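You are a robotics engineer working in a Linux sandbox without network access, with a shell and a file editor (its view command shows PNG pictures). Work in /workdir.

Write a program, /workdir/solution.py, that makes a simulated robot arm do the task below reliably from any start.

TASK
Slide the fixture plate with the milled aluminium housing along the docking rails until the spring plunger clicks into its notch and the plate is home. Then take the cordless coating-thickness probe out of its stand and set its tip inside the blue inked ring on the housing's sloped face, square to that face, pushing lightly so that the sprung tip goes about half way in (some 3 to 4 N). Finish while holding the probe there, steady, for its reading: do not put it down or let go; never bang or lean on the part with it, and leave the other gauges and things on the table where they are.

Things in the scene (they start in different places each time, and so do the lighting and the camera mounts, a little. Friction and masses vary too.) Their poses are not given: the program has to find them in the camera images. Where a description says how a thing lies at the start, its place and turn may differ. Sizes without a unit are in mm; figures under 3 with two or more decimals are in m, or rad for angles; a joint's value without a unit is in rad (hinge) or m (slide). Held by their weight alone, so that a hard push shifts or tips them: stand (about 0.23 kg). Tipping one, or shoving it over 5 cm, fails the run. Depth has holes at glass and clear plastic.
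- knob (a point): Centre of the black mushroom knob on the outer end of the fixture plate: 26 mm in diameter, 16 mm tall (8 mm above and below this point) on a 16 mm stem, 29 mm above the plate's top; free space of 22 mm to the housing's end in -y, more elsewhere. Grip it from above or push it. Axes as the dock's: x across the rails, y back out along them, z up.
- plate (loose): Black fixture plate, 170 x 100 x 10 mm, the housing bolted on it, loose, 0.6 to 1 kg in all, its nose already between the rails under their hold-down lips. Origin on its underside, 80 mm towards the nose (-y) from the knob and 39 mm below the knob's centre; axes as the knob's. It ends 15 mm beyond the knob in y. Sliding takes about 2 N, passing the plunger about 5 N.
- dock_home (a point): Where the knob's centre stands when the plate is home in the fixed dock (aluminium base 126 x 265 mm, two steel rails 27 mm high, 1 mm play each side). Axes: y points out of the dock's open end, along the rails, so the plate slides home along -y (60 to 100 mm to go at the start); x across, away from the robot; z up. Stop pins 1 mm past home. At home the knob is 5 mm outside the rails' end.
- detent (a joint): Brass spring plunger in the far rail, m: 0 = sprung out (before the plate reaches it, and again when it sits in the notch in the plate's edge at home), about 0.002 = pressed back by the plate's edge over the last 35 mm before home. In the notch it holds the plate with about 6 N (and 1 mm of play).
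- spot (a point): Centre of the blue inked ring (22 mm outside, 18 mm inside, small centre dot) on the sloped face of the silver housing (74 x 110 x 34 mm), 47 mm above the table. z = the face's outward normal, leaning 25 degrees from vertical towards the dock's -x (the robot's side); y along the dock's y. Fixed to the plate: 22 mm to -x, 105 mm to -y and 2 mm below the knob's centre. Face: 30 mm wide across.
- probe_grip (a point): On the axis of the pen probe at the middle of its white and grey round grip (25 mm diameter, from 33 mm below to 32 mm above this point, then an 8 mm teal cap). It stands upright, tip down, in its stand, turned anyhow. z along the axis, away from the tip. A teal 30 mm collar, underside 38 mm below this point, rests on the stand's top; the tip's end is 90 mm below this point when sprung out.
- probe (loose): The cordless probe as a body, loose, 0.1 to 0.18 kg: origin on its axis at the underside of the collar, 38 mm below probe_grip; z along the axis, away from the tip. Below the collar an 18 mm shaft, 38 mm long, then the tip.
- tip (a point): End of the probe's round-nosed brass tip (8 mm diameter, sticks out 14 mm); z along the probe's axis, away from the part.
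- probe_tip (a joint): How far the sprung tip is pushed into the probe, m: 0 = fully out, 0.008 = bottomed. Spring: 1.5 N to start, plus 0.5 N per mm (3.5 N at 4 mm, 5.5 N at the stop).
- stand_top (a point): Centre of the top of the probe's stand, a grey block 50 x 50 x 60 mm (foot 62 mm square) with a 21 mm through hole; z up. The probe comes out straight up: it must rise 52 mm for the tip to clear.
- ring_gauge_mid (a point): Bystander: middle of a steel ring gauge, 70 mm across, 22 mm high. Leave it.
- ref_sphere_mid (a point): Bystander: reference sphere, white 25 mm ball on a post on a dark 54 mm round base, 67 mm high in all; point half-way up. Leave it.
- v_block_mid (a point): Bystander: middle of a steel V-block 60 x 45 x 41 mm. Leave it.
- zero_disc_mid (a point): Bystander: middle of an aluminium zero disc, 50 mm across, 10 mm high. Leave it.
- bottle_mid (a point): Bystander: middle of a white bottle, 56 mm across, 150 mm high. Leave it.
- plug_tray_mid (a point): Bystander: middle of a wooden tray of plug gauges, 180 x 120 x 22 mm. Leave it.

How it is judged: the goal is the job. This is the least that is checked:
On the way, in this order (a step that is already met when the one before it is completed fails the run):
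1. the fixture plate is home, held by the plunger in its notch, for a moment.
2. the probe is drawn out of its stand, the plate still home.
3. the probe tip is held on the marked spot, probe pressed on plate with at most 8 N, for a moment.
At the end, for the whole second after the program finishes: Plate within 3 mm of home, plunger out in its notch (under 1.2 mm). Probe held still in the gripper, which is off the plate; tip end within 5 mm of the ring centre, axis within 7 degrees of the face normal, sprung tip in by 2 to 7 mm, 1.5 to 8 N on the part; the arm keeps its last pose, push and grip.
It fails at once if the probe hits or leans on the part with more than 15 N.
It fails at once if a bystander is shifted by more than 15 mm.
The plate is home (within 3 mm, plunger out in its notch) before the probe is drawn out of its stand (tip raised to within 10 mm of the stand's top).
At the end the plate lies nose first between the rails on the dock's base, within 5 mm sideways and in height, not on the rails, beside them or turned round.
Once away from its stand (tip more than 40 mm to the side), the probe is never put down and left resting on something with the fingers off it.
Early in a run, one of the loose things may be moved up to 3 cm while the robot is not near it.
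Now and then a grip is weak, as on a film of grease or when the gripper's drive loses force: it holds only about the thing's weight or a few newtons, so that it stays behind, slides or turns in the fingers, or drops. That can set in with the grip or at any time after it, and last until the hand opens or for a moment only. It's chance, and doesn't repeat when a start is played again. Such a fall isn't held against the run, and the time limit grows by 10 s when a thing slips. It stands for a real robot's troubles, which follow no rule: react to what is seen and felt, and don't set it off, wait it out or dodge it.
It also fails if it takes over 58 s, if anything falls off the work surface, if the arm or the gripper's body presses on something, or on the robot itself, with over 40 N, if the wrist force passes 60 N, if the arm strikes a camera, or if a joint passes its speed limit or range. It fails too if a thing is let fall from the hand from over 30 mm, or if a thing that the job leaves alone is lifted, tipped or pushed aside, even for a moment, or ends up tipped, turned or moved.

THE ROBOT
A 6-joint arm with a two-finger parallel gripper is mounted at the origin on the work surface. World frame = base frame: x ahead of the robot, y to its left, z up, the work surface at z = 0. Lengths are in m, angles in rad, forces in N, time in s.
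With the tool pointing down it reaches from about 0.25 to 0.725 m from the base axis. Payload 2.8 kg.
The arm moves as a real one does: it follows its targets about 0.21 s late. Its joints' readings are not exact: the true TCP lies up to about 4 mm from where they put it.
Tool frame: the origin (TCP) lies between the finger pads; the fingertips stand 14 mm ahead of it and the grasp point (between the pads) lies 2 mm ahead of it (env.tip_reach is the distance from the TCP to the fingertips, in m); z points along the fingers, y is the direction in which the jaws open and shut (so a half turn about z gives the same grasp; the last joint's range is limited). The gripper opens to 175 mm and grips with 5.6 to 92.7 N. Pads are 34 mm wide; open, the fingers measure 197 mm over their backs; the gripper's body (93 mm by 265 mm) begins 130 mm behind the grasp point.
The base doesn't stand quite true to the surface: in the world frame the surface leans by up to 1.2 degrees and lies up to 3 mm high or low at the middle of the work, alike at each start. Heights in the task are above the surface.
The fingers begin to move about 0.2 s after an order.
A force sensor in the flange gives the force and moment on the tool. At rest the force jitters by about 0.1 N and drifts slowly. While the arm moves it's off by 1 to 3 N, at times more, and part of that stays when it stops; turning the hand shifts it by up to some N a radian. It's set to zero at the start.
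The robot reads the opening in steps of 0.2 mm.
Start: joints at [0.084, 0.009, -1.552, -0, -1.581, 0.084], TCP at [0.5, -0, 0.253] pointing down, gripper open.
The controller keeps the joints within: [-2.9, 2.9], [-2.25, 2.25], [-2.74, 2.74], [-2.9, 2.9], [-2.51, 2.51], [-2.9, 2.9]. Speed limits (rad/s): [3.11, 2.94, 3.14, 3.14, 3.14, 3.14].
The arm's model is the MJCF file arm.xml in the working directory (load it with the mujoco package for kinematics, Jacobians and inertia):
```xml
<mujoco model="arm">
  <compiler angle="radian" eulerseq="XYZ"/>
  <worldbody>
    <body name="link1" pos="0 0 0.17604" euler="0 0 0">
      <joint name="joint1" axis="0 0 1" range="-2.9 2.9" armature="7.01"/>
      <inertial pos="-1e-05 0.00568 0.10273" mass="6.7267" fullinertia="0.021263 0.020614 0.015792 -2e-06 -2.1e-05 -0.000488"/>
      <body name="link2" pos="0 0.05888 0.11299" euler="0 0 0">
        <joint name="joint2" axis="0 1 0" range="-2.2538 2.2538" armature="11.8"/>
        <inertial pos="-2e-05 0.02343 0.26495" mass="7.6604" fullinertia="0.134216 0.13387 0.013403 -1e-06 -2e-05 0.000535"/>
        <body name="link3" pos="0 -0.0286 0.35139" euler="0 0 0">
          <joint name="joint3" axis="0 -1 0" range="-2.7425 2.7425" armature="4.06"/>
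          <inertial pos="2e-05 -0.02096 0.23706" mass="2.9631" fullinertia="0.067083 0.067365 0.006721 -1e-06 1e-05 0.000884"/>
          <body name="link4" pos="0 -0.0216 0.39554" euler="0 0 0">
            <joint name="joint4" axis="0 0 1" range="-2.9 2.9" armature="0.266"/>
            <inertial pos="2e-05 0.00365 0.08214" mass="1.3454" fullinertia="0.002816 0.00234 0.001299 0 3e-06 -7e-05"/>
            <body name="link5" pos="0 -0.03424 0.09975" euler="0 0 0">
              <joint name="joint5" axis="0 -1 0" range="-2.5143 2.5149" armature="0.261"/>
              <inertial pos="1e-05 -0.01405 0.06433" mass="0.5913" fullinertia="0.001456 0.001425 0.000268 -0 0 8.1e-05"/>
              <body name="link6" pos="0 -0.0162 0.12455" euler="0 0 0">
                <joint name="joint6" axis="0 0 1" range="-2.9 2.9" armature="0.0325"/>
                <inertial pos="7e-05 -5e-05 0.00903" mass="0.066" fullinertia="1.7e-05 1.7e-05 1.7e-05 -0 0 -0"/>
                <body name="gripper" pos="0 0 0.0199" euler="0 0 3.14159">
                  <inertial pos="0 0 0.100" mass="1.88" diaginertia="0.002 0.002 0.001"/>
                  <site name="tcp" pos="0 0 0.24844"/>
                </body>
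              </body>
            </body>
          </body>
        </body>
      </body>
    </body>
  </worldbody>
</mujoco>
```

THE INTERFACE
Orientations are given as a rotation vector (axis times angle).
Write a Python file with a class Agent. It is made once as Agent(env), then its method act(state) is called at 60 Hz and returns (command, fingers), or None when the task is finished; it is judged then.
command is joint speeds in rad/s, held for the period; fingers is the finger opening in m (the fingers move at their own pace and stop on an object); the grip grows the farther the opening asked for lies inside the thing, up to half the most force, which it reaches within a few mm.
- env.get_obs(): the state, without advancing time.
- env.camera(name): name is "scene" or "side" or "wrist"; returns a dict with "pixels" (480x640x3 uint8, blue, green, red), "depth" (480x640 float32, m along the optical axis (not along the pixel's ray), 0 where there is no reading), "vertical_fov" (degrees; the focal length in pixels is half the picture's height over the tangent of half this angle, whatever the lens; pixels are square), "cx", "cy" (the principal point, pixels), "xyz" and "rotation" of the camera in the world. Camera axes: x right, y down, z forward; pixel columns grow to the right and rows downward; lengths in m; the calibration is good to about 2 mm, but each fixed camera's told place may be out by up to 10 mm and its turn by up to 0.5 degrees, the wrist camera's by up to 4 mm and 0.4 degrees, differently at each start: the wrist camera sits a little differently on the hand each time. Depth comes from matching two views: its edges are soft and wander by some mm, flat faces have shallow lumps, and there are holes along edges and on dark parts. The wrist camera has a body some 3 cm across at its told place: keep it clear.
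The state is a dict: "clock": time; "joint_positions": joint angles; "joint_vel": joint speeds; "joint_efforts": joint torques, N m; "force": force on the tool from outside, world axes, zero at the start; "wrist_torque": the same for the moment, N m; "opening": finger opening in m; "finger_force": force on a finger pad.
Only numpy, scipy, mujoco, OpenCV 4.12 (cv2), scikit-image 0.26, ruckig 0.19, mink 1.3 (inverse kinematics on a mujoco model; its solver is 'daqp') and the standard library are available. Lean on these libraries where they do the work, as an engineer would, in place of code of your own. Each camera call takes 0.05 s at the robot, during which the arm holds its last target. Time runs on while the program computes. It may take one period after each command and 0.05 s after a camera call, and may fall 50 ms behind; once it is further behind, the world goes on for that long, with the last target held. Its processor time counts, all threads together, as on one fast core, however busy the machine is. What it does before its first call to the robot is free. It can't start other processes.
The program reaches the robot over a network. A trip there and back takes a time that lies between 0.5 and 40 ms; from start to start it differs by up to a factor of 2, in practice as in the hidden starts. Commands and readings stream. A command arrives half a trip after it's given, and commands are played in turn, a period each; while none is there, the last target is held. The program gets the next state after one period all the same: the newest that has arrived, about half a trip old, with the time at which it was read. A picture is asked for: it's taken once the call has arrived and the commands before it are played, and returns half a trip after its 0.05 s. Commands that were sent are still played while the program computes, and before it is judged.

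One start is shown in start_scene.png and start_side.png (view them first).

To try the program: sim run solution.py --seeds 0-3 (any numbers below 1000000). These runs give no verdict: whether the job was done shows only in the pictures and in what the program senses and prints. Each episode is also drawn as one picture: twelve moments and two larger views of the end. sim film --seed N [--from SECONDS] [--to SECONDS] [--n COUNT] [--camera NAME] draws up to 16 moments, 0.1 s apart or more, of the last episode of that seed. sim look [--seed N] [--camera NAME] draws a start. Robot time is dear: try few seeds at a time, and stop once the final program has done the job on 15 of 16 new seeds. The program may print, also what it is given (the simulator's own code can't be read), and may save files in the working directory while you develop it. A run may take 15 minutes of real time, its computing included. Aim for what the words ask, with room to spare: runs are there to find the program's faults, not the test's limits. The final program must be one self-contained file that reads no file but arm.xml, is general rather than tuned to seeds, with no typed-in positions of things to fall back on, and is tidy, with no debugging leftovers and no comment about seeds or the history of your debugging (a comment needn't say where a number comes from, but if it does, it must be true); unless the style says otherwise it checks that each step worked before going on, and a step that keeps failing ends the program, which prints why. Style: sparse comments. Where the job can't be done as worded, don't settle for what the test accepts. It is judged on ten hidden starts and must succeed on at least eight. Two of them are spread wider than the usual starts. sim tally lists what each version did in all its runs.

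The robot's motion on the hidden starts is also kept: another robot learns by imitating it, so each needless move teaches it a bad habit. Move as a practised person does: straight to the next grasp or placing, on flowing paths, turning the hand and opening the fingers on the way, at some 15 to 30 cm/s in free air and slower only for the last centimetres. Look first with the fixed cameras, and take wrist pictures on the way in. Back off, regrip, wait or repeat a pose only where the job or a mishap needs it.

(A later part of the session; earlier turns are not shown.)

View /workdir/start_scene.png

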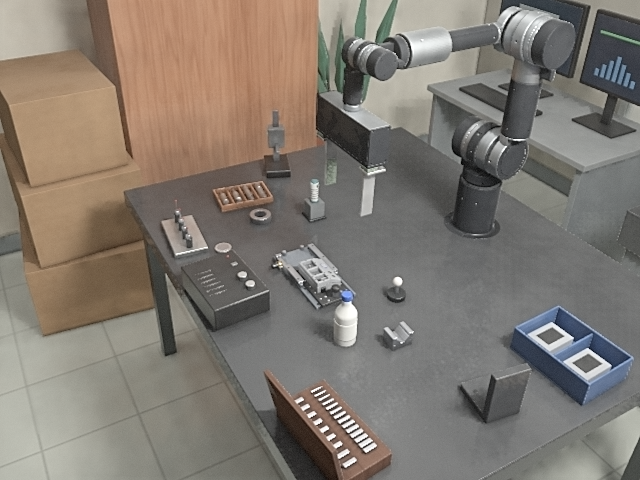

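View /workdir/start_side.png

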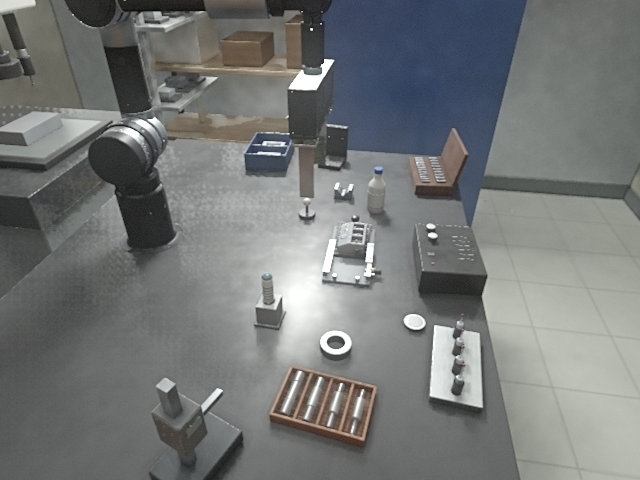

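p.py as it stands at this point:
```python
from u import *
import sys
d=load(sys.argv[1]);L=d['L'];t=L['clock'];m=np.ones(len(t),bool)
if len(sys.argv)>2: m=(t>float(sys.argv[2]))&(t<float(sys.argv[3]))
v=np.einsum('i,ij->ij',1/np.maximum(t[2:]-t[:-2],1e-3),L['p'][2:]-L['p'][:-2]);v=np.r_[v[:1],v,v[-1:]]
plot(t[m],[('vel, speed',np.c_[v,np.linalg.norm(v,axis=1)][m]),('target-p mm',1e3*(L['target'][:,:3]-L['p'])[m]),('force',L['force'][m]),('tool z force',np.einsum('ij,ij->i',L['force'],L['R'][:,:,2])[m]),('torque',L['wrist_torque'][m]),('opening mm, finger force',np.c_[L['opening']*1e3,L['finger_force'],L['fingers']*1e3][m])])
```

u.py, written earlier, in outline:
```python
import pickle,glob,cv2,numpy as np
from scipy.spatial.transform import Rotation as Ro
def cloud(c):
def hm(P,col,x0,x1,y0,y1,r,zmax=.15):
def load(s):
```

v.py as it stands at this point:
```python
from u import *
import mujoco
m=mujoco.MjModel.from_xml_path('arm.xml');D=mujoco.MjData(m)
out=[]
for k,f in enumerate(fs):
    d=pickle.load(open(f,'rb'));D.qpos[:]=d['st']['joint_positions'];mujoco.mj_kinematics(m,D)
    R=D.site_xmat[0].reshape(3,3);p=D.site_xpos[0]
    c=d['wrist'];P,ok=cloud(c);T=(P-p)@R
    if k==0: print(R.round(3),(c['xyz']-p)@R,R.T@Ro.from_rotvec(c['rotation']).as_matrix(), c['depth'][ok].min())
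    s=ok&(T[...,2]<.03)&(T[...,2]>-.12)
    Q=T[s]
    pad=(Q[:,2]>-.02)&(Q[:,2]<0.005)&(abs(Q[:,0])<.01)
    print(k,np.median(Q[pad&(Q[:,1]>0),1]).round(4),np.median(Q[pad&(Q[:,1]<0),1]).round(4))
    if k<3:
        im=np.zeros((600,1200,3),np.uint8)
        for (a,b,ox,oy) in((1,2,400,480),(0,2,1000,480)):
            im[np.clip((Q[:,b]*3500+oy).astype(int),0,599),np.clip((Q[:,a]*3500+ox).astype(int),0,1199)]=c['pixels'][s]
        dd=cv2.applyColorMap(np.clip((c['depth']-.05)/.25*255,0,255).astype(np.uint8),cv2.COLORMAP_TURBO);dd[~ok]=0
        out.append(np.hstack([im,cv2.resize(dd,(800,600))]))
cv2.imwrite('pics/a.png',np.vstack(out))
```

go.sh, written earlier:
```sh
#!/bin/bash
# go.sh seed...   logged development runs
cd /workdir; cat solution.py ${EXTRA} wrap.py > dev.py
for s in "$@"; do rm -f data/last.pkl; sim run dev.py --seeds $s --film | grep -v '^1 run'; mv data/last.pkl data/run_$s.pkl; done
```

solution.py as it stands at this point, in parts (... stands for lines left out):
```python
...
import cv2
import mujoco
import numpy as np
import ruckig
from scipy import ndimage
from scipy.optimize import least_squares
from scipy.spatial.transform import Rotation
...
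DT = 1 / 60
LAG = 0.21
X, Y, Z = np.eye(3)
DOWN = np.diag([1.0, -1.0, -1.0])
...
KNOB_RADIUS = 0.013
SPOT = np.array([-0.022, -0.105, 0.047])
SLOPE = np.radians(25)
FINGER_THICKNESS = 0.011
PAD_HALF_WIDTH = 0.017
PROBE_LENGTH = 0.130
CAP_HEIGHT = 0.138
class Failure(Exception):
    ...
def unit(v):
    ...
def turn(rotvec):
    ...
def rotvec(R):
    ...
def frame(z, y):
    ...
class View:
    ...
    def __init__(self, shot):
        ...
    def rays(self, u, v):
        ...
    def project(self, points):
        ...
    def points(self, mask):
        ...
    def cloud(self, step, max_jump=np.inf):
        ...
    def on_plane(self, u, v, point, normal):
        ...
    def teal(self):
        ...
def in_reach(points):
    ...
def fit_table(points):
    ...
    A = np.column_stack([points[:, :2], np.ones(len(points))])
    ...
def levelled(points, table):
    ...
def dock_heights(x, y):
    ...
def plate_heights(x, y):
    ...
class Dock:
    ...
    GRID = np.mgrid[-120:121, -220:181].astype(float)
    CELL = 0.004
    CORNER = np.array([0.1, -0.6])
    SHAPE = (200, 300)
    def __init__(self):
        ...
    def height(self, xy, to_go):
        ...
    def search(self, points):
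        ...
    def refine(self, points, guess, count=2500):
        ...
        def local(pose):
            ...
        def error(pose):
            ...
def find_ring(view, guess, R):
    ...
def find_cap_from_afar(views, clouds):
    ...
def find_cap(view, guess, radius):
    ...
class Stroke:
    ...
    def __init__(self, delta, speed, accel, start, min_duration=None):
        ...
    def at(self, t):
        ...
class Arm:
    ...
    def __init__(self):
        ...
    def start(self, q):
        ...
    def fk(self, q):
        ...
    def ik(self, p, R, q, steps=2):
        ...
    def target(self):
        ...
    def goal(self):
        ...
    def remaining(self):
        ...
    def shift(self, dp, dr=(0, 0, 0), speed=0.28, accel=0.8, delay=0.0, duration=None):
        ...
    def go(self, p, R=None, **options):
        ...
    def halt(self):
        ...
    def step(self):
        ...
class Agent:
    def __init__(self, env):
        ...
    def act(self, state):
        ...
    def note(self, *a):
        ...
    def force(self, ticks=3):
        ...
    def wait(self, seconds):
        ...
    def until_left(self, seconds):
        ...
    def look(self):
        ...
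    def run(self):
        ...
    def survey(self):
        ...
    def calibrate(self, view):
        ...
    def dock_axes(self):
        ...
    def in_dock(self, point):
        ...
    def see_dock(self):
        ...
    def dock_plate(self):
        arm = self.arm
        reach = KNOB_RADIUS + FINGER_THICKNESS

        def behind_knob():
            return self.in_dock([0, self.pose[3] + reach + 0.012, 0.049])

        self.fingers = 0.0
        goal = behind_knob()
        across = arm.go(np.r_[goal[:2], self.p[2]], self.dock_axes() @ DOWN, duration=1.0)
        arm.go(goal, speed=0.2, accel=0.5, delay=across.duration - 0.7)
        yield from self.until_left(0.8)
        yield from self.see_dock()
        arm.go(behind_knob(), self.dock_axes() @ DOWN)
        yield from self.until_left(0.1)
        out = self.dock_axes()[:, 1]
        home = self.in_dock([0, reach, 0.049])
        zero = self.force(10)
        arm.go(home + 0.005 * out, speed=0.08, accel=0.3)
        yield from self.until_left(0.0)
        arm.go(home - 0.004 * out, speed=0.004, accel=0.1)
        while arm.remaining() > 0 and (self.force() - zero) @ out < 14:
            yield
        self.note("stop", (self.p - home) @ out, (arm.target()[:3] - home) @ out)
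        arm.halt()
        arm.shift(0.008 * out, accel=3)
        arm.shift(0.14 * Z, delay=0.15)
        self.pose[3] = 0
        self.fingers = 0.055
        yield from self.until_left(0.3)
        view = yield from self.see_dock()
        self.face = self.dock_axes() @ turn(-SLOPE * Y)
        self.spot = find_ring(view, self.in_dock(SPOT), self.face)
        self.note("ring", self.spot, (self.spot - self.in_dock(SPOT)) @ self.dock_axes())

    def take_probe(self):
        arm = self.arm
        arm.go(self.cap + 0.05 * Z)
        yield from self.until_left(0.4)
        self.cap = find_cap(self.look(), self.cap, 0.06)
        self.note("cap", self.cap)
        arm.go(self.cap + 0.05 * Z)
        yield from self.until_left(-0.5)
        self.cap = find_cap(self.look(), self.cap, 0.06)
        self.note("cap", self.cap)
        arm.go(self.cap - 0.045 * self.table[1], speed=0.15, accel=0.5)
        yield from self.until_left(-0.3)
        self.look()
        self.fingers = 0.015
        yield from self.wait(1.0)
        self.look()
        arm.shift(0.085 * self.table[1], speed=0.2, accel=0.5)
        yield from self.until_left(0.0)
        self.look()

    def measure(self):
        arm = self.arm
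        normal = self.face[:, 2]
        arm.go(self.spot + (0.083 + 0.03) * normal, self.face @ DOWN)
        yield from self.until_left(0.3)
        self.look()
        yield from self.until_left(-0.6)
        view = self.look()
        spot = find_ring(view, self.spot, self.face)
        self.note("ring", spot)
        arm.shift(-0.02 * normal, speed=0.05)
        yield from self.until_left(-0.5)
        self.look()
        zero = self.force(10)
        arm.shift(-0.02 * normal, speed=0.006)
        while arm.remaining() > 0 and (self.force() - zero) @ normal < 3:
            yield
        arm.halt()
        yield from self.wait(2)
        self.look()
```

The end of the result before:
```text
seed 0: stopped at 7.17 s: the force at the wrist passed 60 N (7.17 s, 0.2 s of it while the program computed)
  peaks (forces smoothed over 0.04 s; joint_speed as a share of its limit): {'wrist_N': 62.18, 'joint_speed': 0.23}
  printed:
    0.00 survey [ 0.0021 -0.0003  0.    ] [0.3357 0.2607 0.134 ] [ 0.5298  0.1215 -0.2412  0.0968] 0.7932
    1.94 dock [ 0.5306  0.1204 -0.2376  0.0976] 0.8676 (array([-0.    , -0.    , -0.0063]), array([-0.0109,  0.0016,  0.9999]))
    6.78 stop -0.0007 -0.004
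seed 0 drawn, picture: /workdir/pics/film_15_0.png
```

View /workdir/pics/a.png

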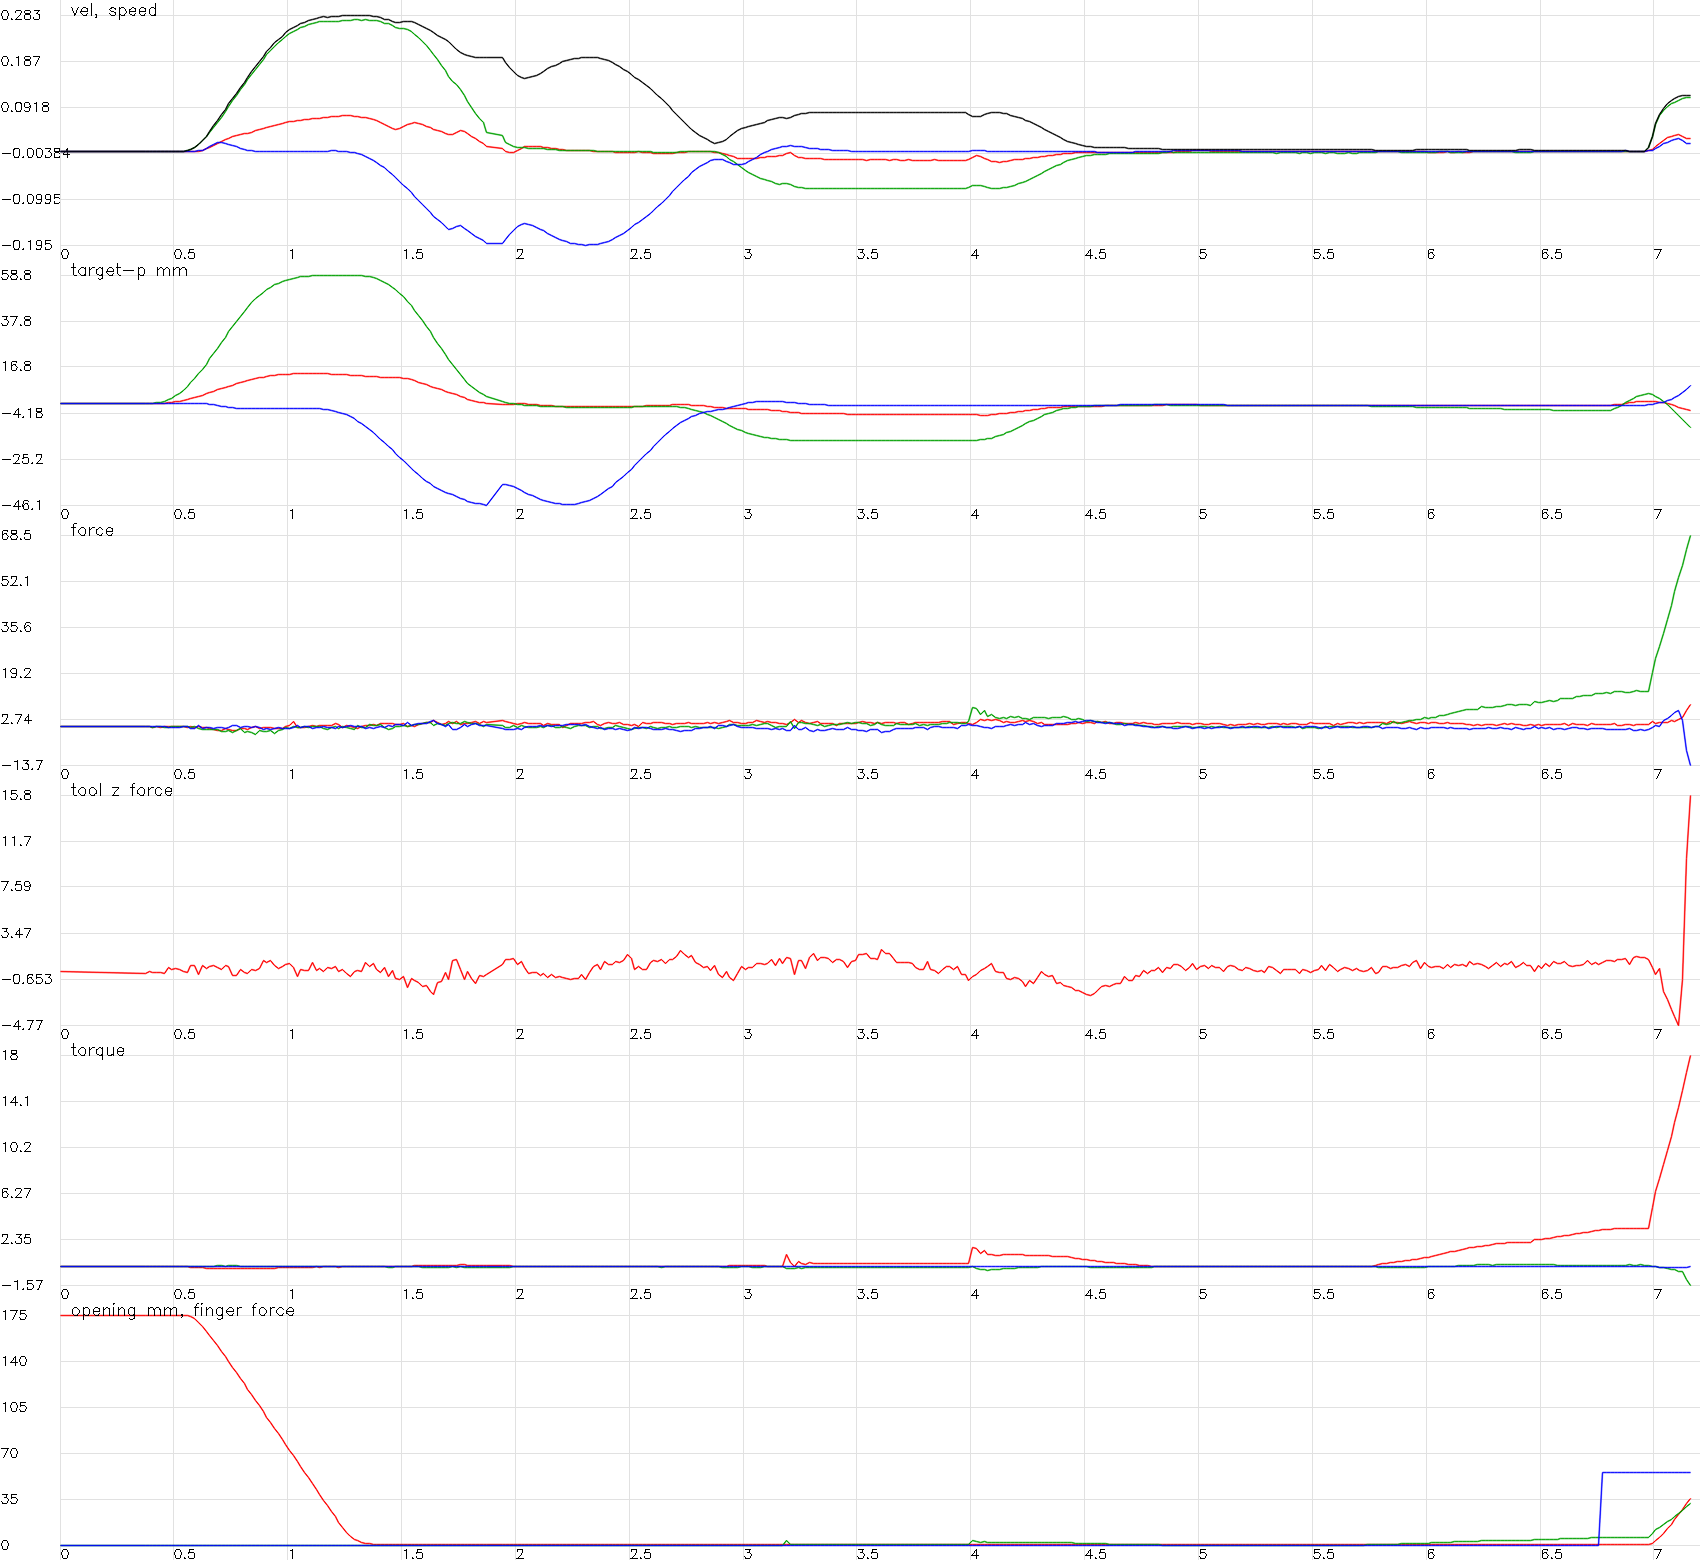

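```bash
cd /workdir; python3 - <<'E'
s=open('solution.py').read()
s=s.replace("""        yield from self.until_left(0.0)
        arm.go(home - 0.004 * out, speed=0.004, accel=0.1)
        while arm.remaining() > 0 and (self.force() - zero) @ out < 14:""","""        yield from self.until_left(0.15)
        arm.go(home - 0.008 * out, speed=0.012, accel=0.1)
        yield from self.wait(0.5)
        while arm.remaining() > 0 and (self.force() - zero) @ out < 6:""")
s=s.replace("""        self.fingers = 0.055
        yield from self.until_left(0.3)
""","""        yield from self.until_left(0.3)
        self.fingers = 0.055
""")
open('solution.py','w').write(s)
E
./go.sh 0; python3 p.py 0
cat > s.py <<'E'
from u import *
import sys
d=load(sys.argv[1]);ims=[]
for t,n,c in d['shots']:
    if n=='wrist' and (len(sys.argv)<3 or float(sys.argv[2])<t<float(sys.argv[3])):
        im=c['pixels'][:380,80:560].copy();cv2.putText(im,'%.2f'%t,(5,20),0,.6,(0,255,255),2);ims.append(im)
ims=ims[:20]
while len(ims)%4: ims.append(ims[0]*0)
cv2.imwrite('pics/b.png',np.vstack([np.hstack(ims[i:i+4]) for i in range(0,len(ims),4)]))
E
python3 s.py 0
```

View /workdir/pics/a.png

View /workdir/pics/b.png

```text
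seed 0: ran (20.4 s, 0.2 s of it while the program computed)
  peaks (forces smoothed over 0.04 s; joint_speed as a share of its limit): {'wrist_N': 9.09, 'joint_speed': 0.23}
  printed:
    0.00 survey [ 0.0021 -0.0003  0.    ] [0.3357 0.2607 0.134 ] [ 0.5298  0.1215 -0.2412  0.0968] 0.7932
    1.94 dock [ 0.5306  0.1204 -0.2376  0.0976] 0.8676 (array([-0.    , -0.    , -0.0063]), array([-0.0109,  0.0016,  0.9999]))
    5.09 stop -0.0002 -0.0039
    6.03 dock [ 0.5303  0.1221 -0.2354 -0.0015] 0.8498 (array([-0.    , -0.    , -0.0051]), array([-0.0106,  0.0021,  0.9999]))
    6.03 ring [0.4831 0.0236 0.0481] [-0.0004 -0.0019  0.0011]
    6.96 cap [0.3559 0.2571 0.1334]
    8.03 cap [0.3523 0.2598 0.1345]
    13.68 ring [0.4833 0.0245 0.0501]
seed 0 drawn, picture: /workdir/pics/film_16_0.png
```

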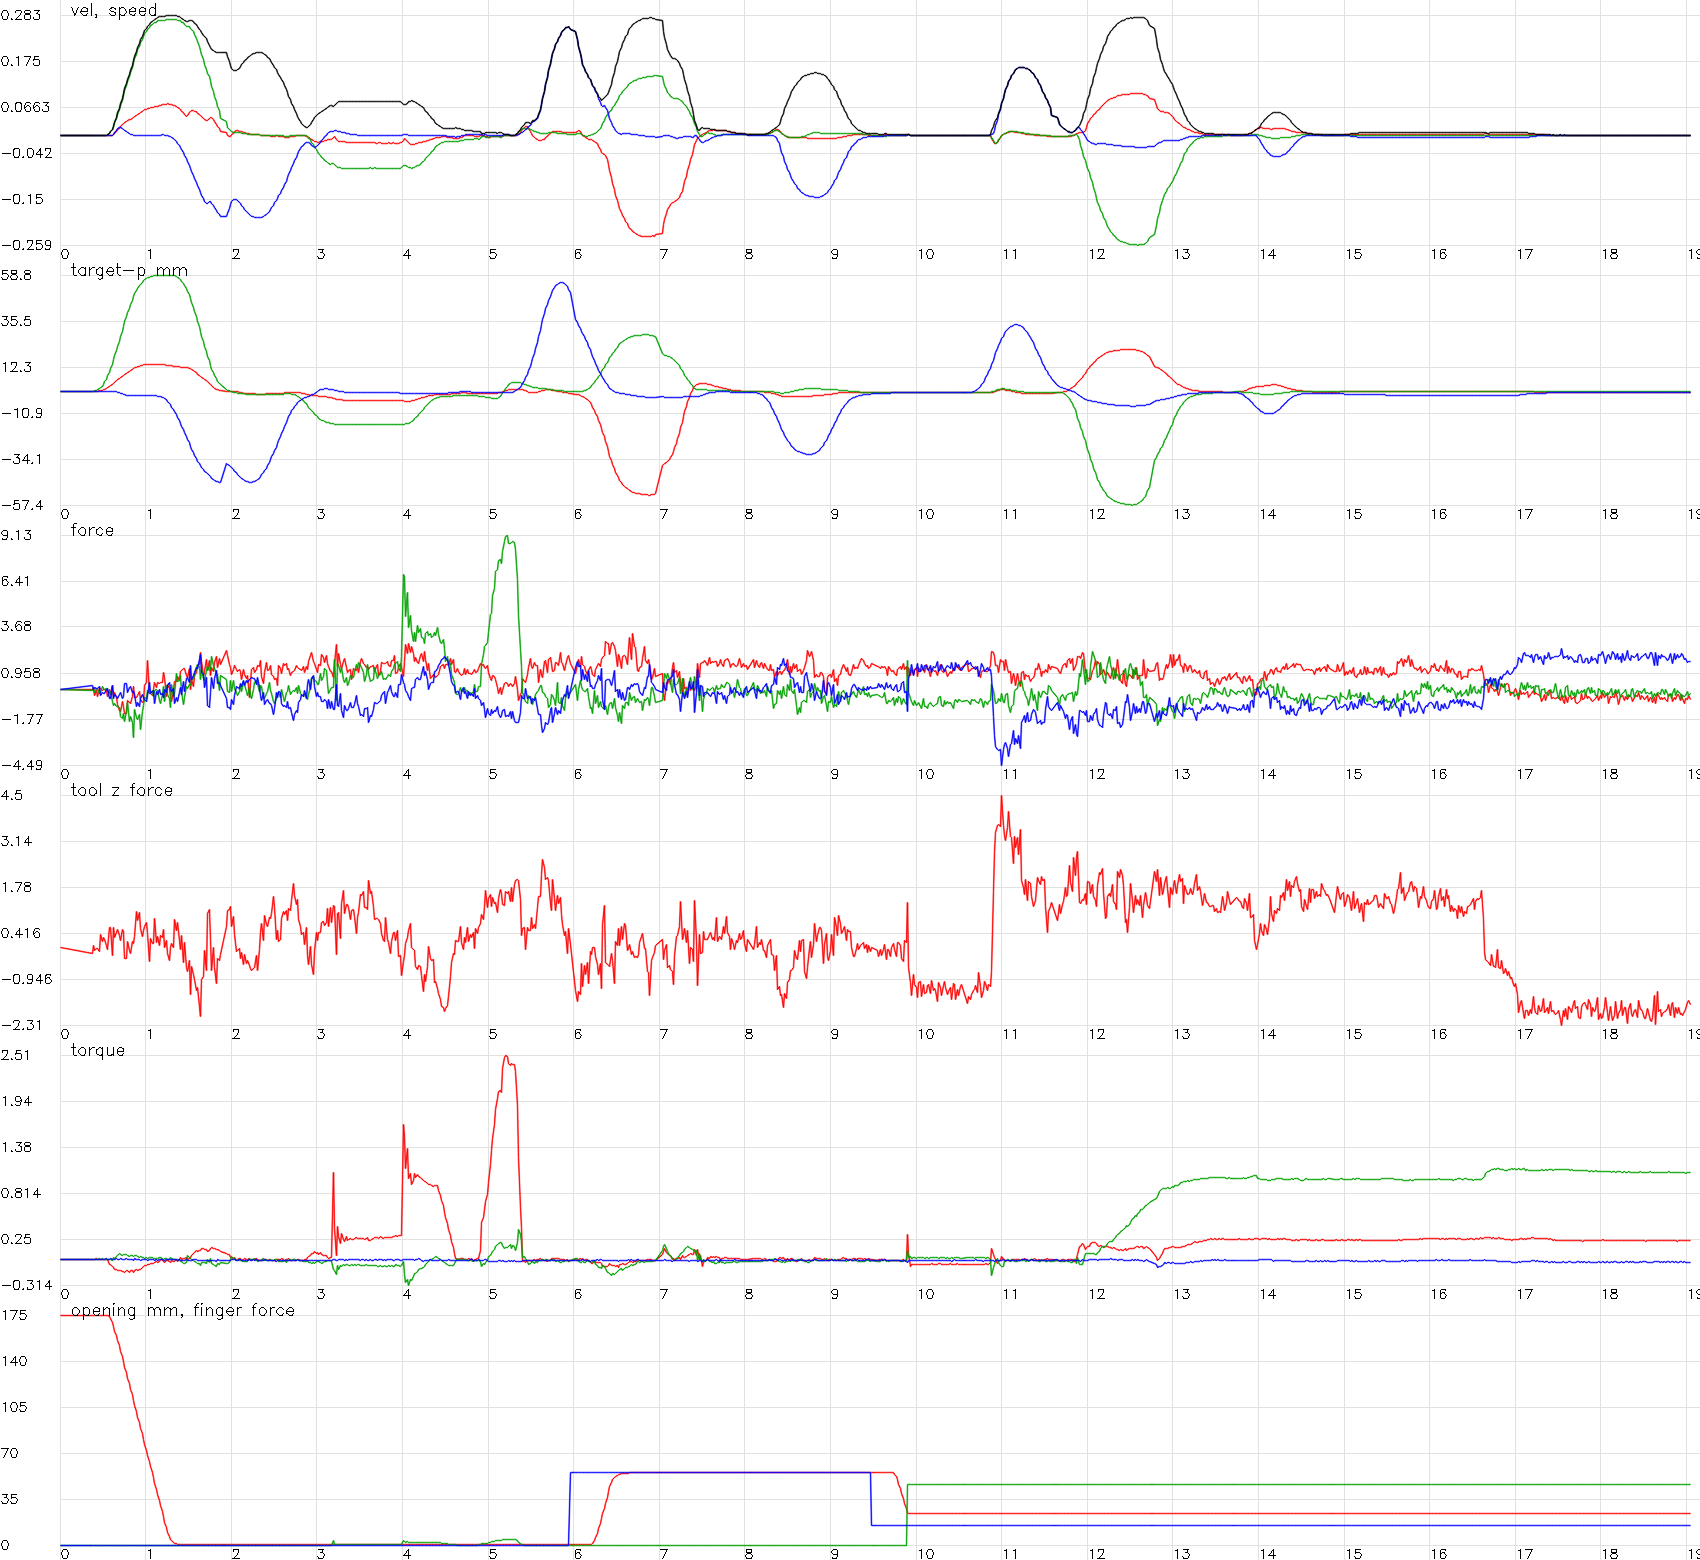

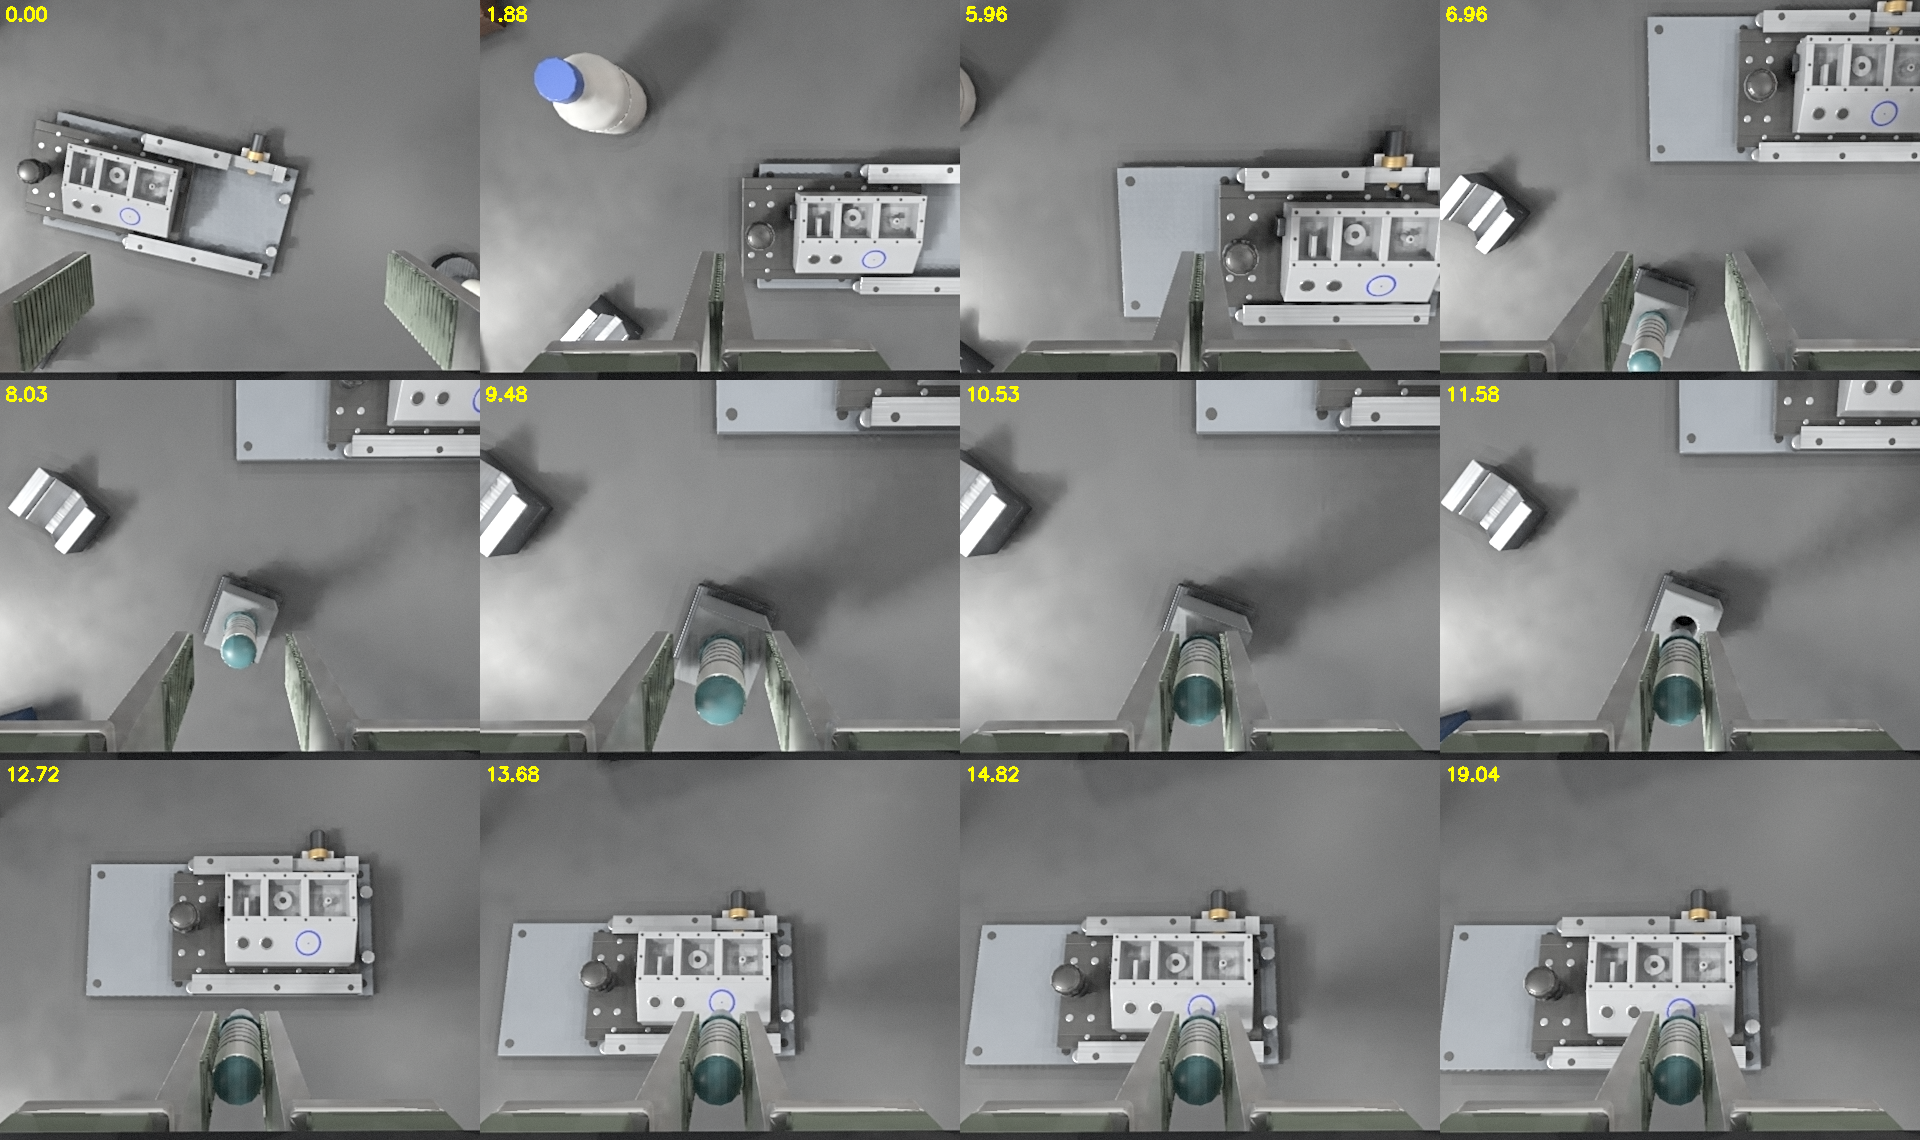

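```bash
cd /workdir; cat > v.py <<'E'
from u import *
import solution as S
d=load(0);sh=[s for s in d['shots'] if s[1]=='wrist']
a=S.Agent(None);L=d['L'];v=S.View(sh[0][2]);a.mount_R=L['R'][0].T@v.R;a.mount_p=(v.p-L['p'][0])@L['R'][0];a.camera_shift=d['notes'][0][1][1]
out=[]
for k in (4,7,9):
    class E:
        def camera(s,n): return sh[k][2]
    a.env=E();v=a.look()
    c=cv2.resize(v.bgr[220:370,260:380],None,fx=4,fy=4,interpolation=cv2.INTER_CUBIC)
    dd=cv2.applyColorMap(np.clip((v.depth-.17)/.2*255,0,255).astype(np.uint8),cv2.COLORMAP_TURBO);dd[v.depth==0]=0
    dd=cv2.resize(dd[220:370,260:380],None,fx=4,fy=4,interpolation=0)
    T=(v.points(v.depth>0)-v.tool_p)@v.tool_R;col=v.bgr[v.depth>0]
    im=np.full((600,900,3),60,np.uint8)
    m=(abs(T[:,1])<.005)&(abs(T[:,0])<.035)&(T[:,2]>-.06)&(T[:,2]<.115)
    for p,cc in zip(T[m],col[m]): cv2.circle(im,(int(310+p[2]*5000),int(180-p[0]*5000)),1,cc.tolist(),-1)
    m=(abs(T[:,1])<.02)&(abs(T[:,0])<.02)&(T[:,2]>-.06)&(T[:,2]<.115)
    for p,cc in zip(T[m],col[m]): cv2.circle(im,(int(310+p[2]*5000),int(480-p[1]*5000)),1,cc.tolist(),-1)
    for y in(180,480,180-62): cv2.line(im,(0,y),(900,y),(0,0,255))
    for z in range(-60,120,10): cv2.line(im,(310+z*5,330),(310+z*5,340 if z else 360),(0,255,255))
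    out.append(np.hstack([c,dd,im]))
cv2.imwrite('pics/a.png',np.vstack(out))
E
python3 v.py
```

View /workdir/pics/a.png

View /workdir/pics/film_16_0.png

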